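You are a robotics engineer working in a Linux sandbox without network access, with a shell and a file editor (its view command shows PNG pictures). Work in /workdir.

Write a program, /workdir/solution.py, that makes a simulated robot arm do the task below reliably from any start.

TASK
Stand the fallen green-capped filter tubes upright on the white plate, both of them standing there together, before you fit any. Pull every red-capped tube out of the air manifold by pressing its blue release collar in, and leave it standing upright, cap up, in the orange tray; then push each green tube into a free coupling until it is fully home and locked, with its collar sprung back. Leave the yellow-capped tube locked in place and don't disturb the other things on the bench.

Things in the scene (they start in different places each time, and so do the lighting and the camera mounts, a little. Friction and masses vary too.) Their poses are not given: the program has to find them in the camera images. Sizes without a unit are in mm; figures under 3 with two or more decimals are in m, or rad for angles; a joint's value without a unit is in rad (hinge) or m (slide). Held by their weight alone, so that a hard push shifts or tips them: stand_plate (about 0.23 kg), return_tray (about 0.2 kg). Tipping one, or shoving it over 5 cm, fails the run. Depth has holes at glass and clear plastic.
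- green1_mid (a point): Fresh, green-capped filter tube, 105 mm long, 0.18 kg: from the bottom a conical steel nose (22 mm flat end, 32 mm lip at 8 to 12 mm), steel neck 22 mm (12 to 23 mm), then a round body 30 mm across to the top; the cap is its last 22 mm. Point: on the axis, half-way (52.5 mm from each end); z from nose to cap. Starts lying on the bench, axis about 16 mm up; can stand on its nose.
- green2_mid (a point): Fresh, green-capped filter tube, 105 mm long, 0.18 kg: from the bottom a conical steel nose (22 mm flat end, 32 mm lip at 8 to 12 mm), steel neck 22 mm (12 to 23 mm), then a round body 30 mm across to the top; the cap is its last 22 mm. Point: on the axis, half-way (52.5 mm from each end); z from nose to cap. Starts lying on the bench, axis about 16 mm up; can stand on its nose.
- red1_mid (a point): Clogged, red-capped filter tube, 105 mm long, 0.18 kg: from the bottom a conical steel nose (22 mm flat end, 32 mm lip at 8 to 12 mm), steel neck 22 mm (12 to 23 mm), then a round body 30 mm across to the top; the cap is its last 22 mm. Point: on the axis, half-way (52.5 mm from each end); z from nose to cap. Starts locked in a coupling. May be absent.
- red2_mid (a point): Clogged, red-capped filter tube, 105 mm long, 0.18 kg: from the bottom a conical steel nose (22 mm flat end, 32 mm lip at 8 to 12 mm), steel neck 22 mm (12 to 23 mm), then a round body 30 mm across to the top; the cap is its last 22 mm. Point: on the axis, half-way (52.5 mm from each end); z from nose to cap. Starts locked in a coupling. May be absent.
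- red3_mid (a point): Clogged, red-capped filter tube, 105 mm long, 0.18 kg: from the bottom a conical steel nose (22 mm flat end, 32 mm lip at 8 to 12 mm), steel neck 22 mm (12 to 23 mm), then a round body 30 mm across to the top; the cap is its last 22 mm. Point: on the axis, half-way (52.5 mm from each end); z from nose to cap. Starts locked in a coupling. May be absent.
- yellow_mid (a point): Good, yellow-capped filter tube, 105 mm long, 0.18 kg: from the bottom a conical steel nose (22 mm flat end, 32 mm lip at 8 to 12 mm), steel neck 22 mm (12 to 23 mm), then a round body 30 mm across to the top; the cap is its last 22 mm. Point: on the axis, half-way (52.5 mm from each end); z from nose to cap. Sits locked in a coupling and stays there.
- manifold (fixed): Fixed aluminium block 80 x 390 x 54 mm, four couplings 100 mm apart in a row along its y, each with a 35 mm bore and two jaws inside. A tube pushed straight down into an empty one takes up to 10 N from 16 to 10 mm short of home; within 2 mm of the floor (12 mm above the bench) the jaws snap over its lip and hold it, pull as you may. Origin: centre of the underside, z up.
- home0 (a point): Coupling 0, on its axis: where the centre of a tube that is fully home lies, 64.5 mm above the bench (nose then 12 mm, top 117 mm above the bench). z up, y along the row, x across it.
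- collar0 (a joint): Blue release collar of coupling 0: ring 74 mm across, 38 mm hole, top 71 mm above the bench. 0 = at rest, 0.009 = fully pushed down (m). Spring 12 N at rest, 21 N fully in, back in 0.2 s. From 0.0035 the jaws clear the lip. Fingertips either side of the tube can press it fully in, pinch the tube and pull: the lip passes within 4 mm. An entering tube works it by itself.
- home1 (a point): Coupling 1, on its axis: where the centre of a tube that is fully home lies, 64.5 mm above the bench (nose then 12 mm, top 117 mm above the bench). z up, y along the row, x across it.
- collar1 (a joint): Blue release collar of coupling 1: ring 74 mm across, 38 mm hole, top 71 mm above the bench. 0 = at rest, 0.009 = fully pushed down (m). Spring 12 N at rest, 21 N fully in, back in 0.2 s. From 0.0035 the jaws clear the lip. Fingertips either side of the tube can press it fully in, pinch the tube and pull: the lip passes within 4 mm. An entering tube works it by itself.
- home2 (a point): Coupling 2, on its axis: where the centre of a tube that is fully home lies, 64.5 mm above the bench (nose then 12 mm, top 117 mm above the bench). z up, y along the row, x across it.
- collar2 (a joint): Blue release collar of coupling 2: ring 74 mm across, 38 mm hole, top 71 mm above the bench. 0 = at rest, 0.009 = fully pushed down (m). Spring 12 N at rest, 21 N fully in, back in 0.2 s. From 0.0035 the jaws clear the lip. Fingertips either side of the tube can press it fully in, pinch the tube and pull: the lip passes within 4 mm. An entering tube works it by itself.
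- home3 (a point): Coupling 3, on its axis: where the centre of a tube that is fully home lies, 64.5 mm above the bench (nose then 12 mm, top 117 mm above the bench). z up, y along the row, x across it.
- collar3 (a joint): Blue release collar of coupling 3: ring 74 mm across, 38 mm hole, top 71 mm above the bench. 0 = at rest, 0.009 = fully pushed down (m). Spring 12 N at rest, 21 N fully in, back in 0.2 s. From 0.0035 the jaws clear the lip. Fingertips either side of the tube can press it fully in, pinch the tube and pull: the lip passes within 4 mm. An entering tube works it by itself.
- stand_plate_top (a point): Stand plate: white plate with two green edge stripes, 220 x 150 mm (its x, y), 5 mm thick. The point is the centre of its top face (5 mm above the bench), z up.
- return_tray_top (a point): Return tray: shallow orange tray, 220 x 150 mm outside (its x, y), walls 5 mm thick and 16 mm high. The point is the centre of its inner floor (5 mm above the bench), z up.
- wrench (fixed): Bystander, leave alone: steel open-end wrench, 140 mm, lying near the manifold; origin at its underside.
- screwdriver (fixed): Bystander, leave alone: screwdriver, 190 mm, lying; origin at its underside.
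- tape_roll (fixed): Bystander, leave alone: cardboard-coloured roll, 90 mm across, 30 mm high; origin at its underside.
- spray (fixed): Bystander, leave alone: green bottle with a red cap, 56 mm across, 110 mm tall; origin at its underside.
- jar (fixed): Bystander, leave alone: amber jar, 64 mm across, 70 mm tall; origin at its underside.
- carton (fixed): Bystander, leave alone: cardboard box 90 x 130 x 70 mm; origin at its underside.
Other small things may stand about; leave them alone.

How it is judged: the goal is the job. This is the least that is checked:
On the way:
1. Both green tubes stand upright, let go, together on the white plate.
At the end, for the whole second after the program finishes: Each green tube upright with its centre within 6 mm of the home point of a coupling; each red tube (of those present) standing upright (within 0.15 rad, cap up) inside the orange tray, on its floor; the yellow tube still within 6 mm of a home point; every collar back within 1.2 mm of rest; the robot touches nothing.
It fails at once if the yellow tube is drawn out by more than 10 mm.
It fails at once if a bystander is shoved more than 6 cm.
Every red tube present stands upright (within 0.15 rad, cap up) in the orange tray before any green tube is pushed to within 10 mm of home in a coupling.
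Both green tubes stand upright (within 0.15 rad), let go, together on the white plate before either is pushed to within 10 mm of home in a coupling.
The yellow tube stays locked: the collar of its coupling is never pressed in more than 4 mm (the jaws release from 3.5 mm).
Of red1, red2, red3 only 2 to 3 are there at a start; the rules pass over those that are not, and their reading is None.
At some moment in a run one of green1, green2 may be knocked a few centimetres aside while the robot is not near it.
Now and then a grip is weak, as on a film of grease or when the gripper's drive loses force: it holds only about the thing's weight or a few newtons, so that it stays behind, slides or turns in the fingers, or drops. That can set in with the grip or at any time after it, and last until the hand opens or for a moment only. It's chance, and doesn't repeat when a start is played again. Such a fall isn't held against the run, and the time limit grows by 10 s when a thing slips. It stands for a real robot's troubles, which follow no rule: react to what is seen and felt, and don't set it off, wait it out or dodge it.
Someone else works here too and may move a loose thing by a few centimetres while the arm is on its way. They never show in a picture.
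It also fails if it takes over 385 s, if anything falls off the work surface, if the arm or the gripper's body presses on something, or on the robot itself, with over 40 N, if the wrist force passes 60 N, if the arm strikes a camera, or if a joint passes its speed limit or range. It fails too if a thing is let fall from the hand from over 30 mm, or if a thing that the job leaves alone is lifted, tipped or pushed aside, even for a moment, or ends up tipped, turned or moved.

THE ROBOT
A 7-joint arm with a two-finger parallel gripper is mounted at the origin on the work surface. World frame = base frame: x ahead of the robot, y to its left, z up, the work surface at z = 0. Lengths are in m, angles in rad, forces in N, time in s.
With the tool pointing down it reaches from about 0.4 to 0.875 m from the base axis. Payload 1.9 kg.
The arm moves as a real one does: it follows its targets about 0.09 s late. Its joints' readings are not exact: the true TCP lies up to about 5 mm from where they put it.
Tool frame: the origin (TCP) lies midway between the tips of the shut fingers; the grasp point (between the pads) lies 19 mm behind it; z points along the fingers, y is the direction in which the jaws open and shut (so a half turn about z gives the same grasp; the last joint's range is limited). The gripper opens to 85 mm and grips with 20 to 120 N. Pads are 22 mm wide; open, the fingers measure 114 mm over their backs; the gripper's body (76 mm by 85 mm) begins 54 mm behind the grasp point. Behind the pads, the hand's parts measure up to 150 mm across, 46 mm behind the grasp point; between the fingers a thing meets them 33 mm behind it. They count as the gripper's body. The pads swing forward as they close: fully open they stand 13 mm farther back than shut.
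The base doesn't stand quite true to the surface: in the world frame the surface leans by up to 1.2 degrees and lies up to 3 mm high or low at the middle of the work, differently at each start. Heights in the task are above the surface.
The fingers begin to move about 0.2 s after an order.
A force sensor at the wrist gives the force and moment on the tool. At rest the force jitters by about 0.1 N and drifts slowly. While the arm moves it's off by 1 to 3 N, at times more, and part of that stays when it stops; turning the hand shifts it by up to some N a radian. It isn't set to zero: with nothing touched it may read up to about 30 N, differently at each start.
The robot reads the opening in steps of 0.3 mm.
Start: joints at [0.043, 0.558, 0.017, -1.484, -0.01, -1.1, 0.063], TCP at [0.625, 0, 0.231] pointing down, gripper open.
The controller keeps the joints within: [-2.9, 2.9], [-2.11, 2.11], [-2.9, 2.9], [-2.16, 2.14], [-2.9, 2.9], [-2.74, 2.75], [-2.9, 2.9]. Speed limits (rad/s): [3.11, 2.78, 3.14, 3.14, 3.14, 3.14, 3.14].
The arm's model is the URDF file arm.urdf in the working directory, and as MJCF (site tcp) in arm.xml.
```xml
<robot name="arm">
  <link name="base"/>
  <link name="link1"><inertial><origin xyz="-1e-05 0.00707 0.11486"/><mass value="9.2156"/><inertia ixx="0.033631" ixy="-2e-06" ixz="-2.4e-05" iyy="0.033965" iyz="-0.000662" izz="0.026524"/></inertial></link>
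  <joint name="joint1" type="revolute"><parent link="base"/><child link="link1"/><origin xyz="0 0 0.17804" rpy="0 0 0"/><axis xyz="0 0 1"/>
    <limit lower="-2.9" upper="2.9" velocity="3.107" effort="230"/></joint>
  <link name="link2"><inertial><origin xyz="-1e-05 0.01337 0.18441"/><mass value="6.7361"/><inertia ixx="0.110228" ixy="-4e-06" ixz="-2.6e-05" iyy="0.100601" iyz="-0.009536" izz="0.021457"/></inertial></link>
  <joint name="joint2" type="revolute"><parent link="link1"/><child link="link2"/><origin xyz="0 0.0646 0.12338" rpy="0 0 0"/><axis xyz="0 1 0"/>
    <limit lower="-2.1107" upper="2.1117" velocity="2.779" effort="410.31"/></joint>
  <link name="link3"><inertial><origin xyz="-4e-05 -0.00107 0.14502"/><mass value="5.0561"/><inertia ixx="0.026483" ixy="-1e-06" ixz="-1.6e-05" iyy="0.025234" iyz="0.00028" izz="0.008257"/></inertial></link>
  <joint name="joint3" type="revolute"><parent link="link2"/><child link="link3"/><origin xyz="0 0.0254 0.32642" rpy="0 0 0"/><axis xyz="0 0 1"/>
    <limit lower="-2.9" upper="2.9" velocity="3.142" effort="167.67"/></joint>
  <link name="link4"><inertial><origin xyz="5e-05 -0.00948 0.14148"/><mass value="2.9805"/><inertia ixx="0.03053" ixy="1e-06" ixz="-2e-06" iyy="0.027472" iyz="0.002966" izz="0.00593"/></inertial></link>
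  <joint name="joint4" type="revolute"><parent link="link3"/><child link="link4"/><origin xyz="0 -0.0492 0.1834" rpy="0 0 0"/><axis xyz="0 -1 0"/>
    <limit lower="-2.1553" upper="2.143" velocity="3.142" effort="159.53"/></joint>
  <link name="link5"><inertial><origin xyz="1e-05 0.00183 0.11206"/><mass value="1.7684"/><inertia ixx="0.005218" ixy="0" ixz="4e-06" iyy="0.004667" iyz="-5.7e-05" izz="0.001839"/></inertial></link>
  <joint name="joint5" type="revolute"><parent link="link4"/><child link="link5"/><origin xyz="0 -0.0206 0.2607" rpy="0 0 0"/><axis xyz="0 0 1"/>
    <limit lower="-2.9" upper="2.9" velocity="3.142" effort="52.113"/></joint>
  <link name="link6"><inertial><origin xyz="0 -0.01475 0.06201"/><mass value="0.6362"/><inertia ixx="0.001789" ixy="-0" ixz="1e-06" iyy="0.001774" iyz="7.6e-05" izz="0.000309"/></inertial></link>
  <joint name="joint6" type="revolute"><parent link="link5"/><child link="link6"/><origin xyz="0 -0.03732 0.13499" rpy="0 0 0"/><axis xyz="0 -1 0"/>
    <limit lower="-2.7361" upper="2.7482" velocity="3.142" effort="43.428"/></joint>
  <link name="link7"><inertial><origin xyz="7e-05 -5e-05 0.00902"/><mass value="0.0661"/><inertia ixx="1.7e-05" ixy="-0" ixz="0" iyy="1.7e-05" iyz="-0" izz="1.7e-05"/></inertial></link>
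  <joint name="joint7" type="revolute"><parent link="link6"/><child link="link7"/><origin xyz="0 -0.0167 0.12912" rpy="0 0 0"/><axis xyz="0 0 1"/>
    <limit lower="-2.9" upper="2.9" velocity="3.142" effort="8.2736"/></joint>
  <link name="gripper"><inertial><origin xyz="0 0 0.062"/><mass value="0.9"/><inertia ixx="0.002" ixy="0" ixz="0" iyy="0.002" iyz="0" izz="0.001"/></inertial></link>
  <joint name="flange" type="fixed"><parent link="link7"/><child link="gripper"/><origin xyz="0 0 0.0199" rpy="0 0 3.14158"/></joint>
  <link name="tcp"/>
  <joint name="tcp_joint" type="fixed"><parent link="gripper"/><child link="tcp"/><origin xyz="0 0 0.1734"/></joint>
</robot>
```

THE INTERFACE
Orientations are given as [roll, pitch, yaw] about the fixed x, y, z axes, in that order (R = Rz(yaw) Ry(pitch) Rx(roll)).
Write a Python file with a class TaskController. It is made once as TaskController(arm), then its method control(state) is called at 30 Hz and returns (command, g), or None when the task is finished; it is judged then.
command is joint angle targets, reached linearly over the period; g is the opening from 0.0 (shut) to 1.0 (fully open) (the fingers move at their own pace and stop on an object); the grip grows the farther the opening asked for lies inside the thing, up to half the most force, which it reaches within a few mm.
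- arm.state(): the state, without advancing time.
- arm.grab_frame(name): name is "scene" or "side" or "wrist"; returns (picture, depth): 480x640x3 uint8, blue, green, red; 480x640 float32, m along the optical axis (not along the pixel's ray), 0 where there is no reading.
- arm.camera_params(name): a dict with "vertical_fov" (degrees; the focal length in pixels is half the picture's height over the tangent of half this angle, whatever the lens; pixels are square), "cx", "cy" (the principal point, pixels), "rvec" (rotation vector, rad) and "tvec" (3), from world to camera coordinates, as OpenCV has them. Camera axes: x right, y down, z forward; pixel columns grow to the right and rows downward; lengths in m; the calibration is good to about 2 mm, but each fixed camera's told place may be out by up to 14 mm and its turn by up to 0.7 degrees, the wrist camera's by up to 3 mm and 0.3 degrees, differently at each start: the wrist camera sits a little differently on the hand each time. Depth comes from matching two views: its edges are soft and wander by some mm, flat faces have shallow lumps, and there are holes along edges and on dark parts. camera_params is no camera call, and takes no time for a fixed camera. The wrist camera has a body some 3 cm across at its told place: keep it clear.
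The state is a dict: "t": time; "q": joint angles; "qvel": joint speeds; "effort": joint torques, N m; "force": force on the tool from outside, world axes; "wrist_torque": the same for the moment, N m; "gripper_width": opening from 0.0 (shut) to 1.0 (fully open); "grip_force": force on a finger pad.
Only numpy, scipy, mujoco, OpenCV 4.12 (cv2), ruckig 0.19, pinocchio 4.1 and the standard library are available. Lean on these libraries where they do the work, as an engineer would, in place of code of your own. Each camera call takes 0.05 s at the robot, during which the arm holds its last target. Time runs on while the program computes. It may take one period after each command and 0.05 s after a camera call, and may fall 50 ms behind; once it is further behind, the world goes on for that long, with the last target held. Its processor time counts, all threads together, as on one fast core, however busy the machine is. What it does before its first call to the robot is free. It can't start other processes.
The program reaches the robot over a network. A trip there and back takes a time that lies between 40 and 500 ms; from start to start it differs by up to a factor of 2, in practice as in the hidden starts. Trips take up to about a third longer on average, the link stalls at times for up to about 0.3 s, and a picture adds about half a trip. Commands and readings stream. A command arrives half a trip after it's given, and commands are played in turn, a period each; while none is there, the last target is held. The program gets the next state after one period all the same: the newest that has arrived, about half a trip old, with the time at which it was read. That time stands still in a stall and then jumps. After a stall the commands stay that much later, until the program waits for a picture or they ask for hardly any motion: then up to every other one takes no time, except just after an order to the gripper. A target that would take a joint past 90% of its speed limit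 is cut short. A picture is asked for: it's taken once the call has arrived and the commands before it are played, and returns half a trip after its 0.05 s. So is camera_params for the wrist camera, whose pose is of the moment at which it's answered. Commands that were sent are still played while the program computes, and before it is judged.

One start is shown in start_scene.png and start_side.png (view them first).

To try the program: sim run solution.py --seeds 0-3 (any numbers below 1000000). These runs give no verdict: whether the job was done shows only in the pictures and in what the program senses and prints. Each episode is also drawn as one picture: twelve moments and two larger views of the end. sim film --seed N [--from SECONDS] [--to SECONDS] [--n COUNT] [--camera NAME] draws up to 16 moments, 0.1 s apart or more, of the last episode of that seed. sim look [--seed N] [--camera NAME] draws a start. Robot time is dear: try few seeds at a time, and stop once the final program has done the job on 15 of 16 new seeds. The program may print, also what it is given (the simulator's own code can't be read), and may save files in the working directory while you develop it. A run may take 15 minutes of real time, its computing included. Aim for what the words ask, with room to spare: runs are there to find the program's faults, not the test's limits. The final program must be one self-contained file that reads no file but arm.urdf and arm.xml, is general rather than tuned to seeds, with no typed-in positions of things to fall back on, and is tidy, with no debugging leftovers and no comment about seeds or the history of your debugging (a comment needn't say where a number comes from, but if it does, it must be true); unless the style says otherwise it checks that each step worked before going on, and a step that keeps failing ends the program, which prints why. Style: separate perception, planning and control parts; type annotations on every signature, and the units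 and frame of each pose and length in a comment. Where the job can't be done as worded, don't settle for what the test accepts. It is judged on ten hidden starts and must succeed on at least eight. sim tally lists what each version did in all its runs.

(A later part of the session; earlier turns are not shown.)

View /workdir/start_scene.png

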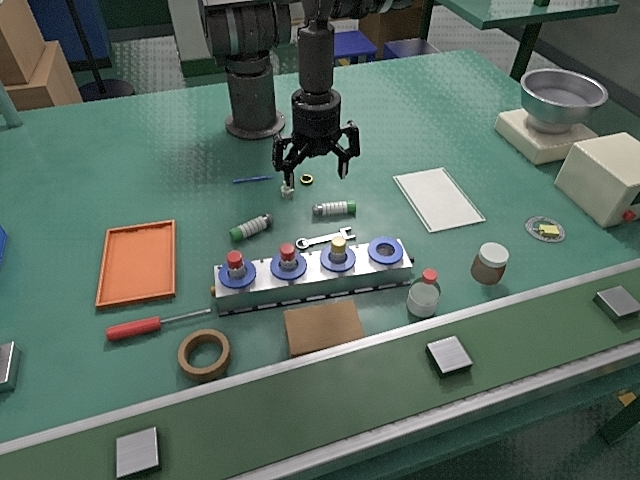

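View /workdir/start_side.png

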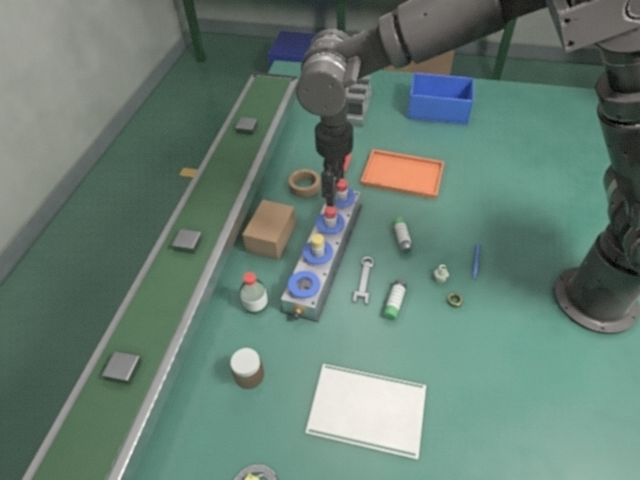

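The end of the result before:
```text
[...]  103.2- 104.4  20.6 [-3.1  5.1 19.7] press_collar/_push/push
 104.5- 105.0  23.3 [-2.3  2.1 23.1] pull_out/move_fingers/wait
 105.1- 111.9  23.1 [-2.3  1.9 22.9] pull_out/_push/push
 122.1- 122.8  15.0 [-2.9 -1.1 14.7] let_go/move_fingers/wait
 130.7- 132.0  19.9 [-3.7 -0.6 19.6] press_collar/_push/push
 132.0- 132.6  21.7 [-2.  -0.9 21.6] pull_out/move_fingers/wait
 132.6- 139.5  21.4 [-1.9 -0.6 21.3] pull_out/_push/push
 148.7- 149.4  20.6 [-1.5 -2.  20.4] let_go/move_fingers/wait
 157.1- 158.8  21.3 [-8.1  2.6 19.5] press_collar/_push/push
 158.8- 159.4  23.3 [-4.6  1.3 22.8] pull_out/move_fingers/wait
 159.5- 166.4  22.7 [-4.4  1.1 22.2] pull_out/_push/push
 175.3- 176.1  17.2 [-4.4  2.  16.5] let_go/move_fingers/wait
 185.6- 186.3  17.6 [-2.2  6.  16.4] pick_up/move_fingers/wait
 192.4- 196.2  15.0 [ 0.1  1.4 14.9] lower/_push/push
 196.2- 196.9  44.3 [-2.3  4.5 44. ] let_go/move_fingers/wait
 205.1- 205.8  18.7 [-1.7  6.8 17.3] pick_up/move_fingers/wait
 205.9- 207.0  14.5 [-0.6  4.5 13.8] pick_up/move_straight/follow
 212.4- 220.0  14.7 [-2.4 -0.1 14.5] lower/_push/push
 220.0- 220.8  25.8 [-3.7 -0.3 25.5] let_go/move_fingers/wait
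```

```bash
cd /workdir && md5sum solution.py && sim run solution.py --seeds 100-103 2>&1 | tee data/final_100.txt
```

```text
df63d49cd1ba0c54ca49958f27c6aba0  solution.py
seed 100: ran (71.53 s, 3.21 s of it while the program computed)
  peaks (forces smoothed over 0.04 s; joint_speed as a share of its limit): {'wrist_N': 15.25, 'joint_speed': 0.53}; upsets: ['green2 knocked at 7.6 s']
  printed:
      3.8 s  0 of 2 green tubes stand on the plate
      9.4 s  trouble: the green tube is no longer where it was
     12.1 s  the couplings hold [None, 'red', 'red', 'yellow']
     27.7 s  0 of 2 green tubes stand on the plate
     50.8 s  1 of 2 green tubes stand on the plate
     50.8 s  trouble: no room to grasp the green tube
     52.0 s  1 of 2 green tubes stand on the plate
     54.4 s  trouble: no room to grasp the green tube
     56.5 s  1 of 2 green tubes stand on the plate
     58.8 s  trouble: no room to grasp the green tube
     61.0 s  1 of 2 green tubes stand on the plate
     63.3 s  trouble: no room to grasp the green tube
     65.5 s  1 of 2 green tubes stand on the plate
     67.8 s  trouble: no room to grasp the green tube
     70.0 s  1 of 2 green tubes stand on the plate
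     70.0 s  giving up: the green tubes keep failing to stand
seed 101: ran (224.12 s, 4.07 s of it while the program computed)
  peaks (forces smoothed over 0.04 s; joint_speed as a share of its limit): {'wrist_N': 26.71, 'joint_speed': 0.53}; upsets: ['green1 knocked at 28.5 s']
  printed:
      4.3 s  0 of 2 green tubes stand on the plate
     24.7 s  1 of 2 green tubes stand on the plate
     50.1 s  1 of 2 green tubes stand on the plate
     70.4 s  1 of 2 green tubes stand on the plate
     88.6 s  2 of 2 green tubes stand on the plate
     90.9 s  the couplings hold ['yellow', 'red', None, 'red']
    106.6 s  0 of 2 red tubes stand on the tray
    136.8 s  1 of 2 red tubes stand on the tray
    167.1 s  2 of 2 red tubes stand on the tray
    170.3 s  2 of 2 green tubes stand on the plate
    194.1 s  green tube 0.3 mm short of home, collar -0.3 mm in
    196.2 s  1 of 1 green tubes stand on the plate
    220.2 s  green tube 0.4 mm short of home, collar -0.1 mm in
    222.6 s  2 of 2 red tubes stand on the tray
    222.6 s  done: red tubes in the tray, green tubes locked
seed 102: ran (71.1 s, 1.85 s of it while the program computed)
  peaks (forces smoothed over 0.04 s; joint_speed as a share of its limit): {'wrist_N': 17.74, 'joint_speed': 0.53}; upsets: ['green1 was moved 26 mm at 7.4 s', 'green2 knocked at 12.0 s']
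  printed:
      3.7 s  0 of 2 green tubes stand on the plate
     26.8 s  1 of 2 green tubes stand on the plate
     29.8 s  trouble: the green tube is no longer where it was
     32.4 s  the couplings hold ['red', 'red', 'yellow', 'red']
     47.5 s  1 of 2 green tubes stand on the plate
     69.7 s  giving up: cannot find a green tube
seed 103: ran (191.57 s, 3.65 s of it while the program computed)
  peaks (forces smoothed over 0.04 s; joint_speed as a share of its limit): {'wrist_N': 28.43, 'joint_speed': 0.53}; upsets: ['green1 was moved 18 mm at 5.6 s', 'green2 knocked at 21.9 s']
  printed:
      4.3 s  0 of 2 green tubes stand on the plate
     27.0 s  1 of 2 green tubes stand on the plate
     53.1 s  2 of 2 green tubes stand on the plate
     55.4 s  the couplings hold ['red', 'yellow', None, 'red']
     71.4 s  0 of 2 red tubes stand on the tray
    103.0 s  1 of 2 red tubes stand on the tray
    135.7 s  2 of 2 red tubes stand on the tray
    138.8 s  2 of 2 green tubes stand on the plate
    162.0 s  green tube -0.3 mm short of home, collar 0.1 mm in
    164.1 s  1 of 1 green tubes stand on the plate
    187.5 s  green tube -0.2 mm short of home, collar 0.3 mm in
    190.1 s  2 of 2 red tubes stand on the tray
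    190.1 s  done: red tubes in the tray, green tubes locked
seed 100 drawn, picture: /workdir/pics/film_33_100.png
seed 101 drawn, picture: /workdir/pics/film_33_101.png
seed 102 drawn, picture: /workdir/pics/film_33_102.png
seed 103 drawn, picture: /workdir/pics/film_33_103.png
4 run
```

View /workdir/pics/film_33_100.png

View /workdir/pics/film_33_102.png

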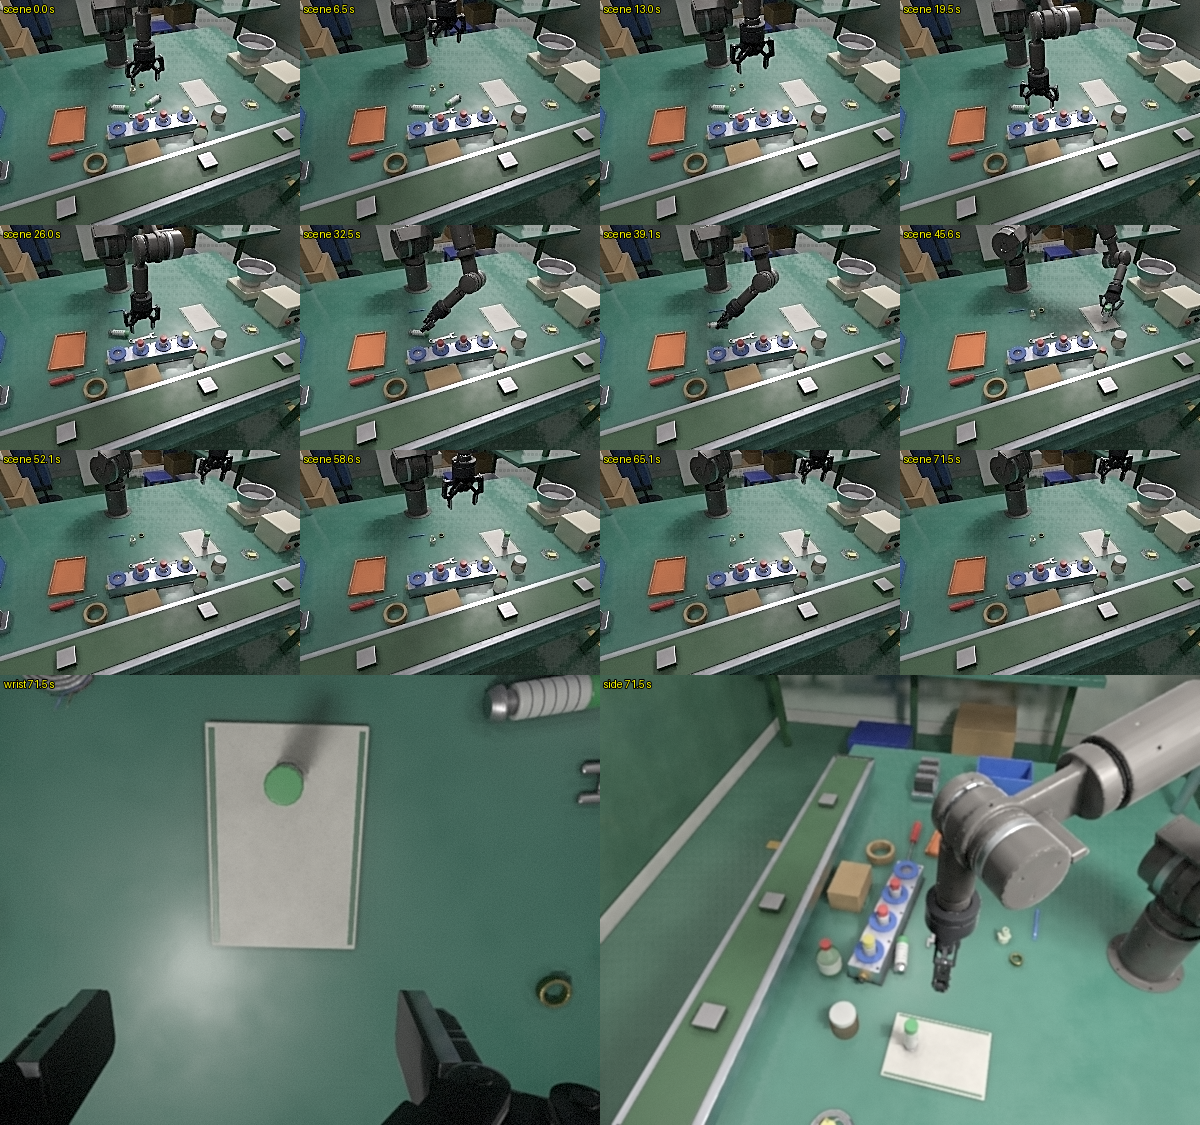

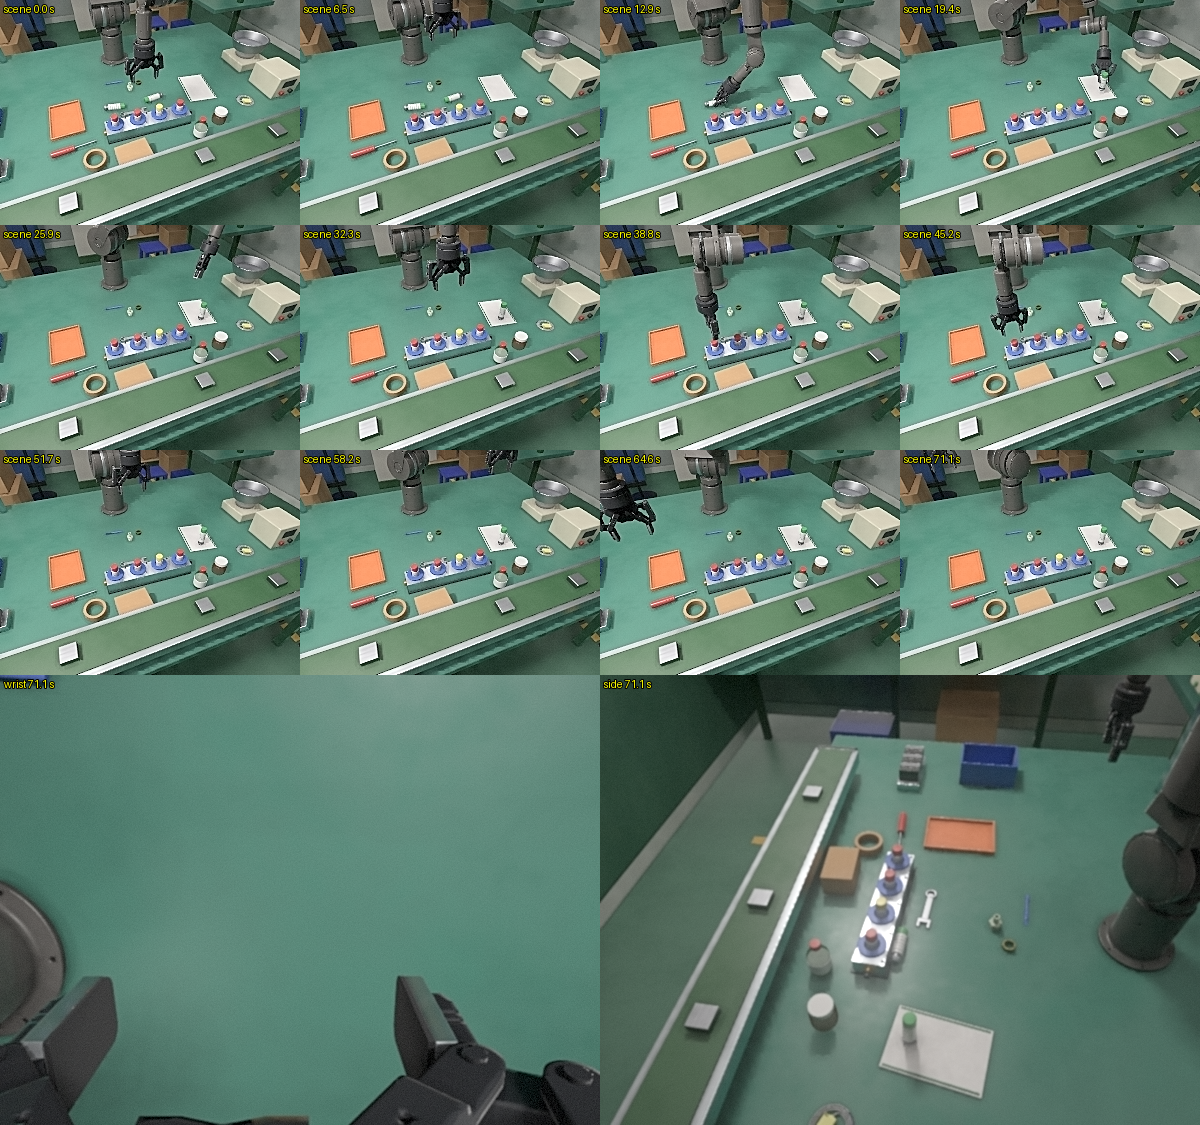

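```bash
cd /workdir && cat dev/tools.py dev/ed.py dev/h.py && sim run dev/sol_dbg.py --seeds 100,102 2>&1 | tail -50
```

```text
import sys,glob,pickle;sys.path[:0]=['dev','.']
from solution import *
from plot import plot
np.set_printoptions(precision=4,suppress=True,linewidth=200)
def log(d):
    L=[];f=open(d+'/log.pkl','rb')
    while True:
        try:L+=pickle.load(f)
        except Exception:return L
def load(fn):
    r=pickle.load(open(fn,'rb'));v=View(r['im'],r['d'],r['lens'],r['cam'],Bench(*r['bench']),r['tool']);v.r=r;return v
def views(d,a=0,b=999):return [f for f in sorted(glob.glob(d+'/v*.pkl')) if a<=float(f[-9:-4])<=b]
def sheet(d,a,b,fn='m2.png',cols=4,s=.6):
    I=[]
    for f in views(d,a,b):
        r=pickle.load(open(f,'rb'));im=cv2.resize(r['im'],None,fx=s,fy=s,interpolation=cv2.INTER_AREA);cv2.putText(im,f[-9:-4]+' '+'/'.join(r['tag'].split('/')[-4:-2]),(3,15),0,.5,(0,255,255),1);I.append(im)
    while len(I)%cols:I.append(I[0]*0)
    cv2.imwrite(fn,np.vstack([np.hstack(I[i:i+cols]) for i in range(0,len(I),cols)]))
def show(d,a,b,fn='m.png'):
    L=[l for l in log(d) if a<=l['t']<=b];g=lambda k:np.array([l[k] for l in L]);m=g('meas');c=g('cmd');i=m[:,2].argmin()
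    plot(g('t'),[('xy cmd(r,g) meas(b,o)',(1e3*np.c_[(c-m[i])[:,:2],(m-m[i])[:,:2]]).clip(-8,8)),('z',(1e3*np.c_[c[:,2],m[:,2]]).clip(0,m[i,2]*1e3+70)),('F',g('force')-g('force')[0]),('grip',np.c_[g('grip_force'),85*g('gripper_width')].clip(0,70))],fn)
def peaks(d):
    L=log(d);f0=np.array(L[0]['force']);k=0
    for tag,grp in itertools.groupby(L,key=lambda l:l['tag']):
        G=list(grp);F=np.array([l['force'] for l in G])-f0;n=np.linalg.norm(F,axis=1)
        if n.max()>12:print(f"{G[0]['t']:6.1f}-{G[-1]['t']:6.1f} {n.max():5.1f}",F[n.argmax()].round(1),'/'.join(tag.split('/')[-3:]))
def sub(f,a,b):
    f='/workdir/dev/'+f;s=open(f).read();assert s.count(a)==1,(f,s.count(a),a);open(f,'w').write(s.replace(a,b))
def between(f,a,b,new):
    f='/workdir/dev/'+f;s=open(f).read();i=s.index(a);j=s.index(b,i);open(f,'w').write(s[:i]+new+s[j:])
from tools import *
for d in sorted(glob.glob(sys.argv[1])):
  exp=None
  for f in views(d):
    v=load(f)
    if not v.r['held']:exp=None;continue
    if exp is None:exp=Tube(**v.r['held'])
    h=find_held_tube(v,exp)
    print(f[-9:],exp.colour,exp.axis,h and (((h.centre-exp.centre)@exp.axis*1e3).round(1).item(),h.centre,h.axis))
seed 100: ran (71.44 s, 3.24 s of it while the program computed)
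  peaks (forces smoothed over 0.04 s; joint_speed as a share of its limit): {'wrist_N': 14.6, 'joint_speed': 0.53}; upsets: ['green2 knocked at 7.6 s']
  printed:
    DIR data/r227800340_4263
      3.8 s  0 of 2 green tubes stand on the plate
      9.4 s  trouble: the green tube is no longer where it was
     12.1 s  the couplings hold [None, 'red', 'red', 'yellow']
     27.8 s  0 of 2 green tubes stand on the plate
          46.9 contact at -0.7 grip 14
     50.7 s  1 of 2 green tubes stand on the plate
     50.7 s  trouble: no room to grasp the green tube
     51.9 s  1 of 2 green tubes stand on the plate
     54.2 s  trouble: no room to grasp the green tube
     56.4 s  1 of 2 green tubes stand on the plate
     58.8 s  trouble: no room to grasp the green tube
     60.9 s  1 of 2 green tubes stand on the plate
     63.3 s  trouble: no room to grasp the green tube
     65.5 s  1 of 2 green tubes stand on the plate
     67.9 s  trouble: no room to grasp the green tube
     70.0 s  1 of 2 green tubes stand on the plate
     70.0 s  giving up: the green tubes keep failing to stand
    delay 0.42030333333333403 mount [ 0.0761  0.014  -0.1415]
seed 102: ran (71.34 s, 2.23 s of it while the program computed)
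  peaks (forces smoothed over 0.04 s; joint_speed as a share of its limit): {'wrist_N': 17.85, 'joint_speed': 0.53}; upsets: ['green1 was moved 26 mm at 7.5 s', 'green2 knocked at 12.0 s']
  printed:
    DIR data/r227800340_4264
      3.7 s  0 of 2 green tubes stand on the plate
          22.6 contact at -0.1 grip 14
     26.7 s  1 of 2 green tubes stand on the plate
     29.7 s  trouble: the green tube is no longer where it was
     32.4 s  the couplings hold ['red', 'red', 'yellow', 'red']
     47.4 s  1 of 2 green tubes stand on the plate
     69.9 s  giving up: cannot find a green tube
    delay 0.3819700000000001 mount [ 0.073   0.0142 -0.1449]
seed 100 drawn, picture: /workdir/pics/film_35_100.png
seed 102 drawn, picture: /workdir/pics/film_35_102.png
2 run
```

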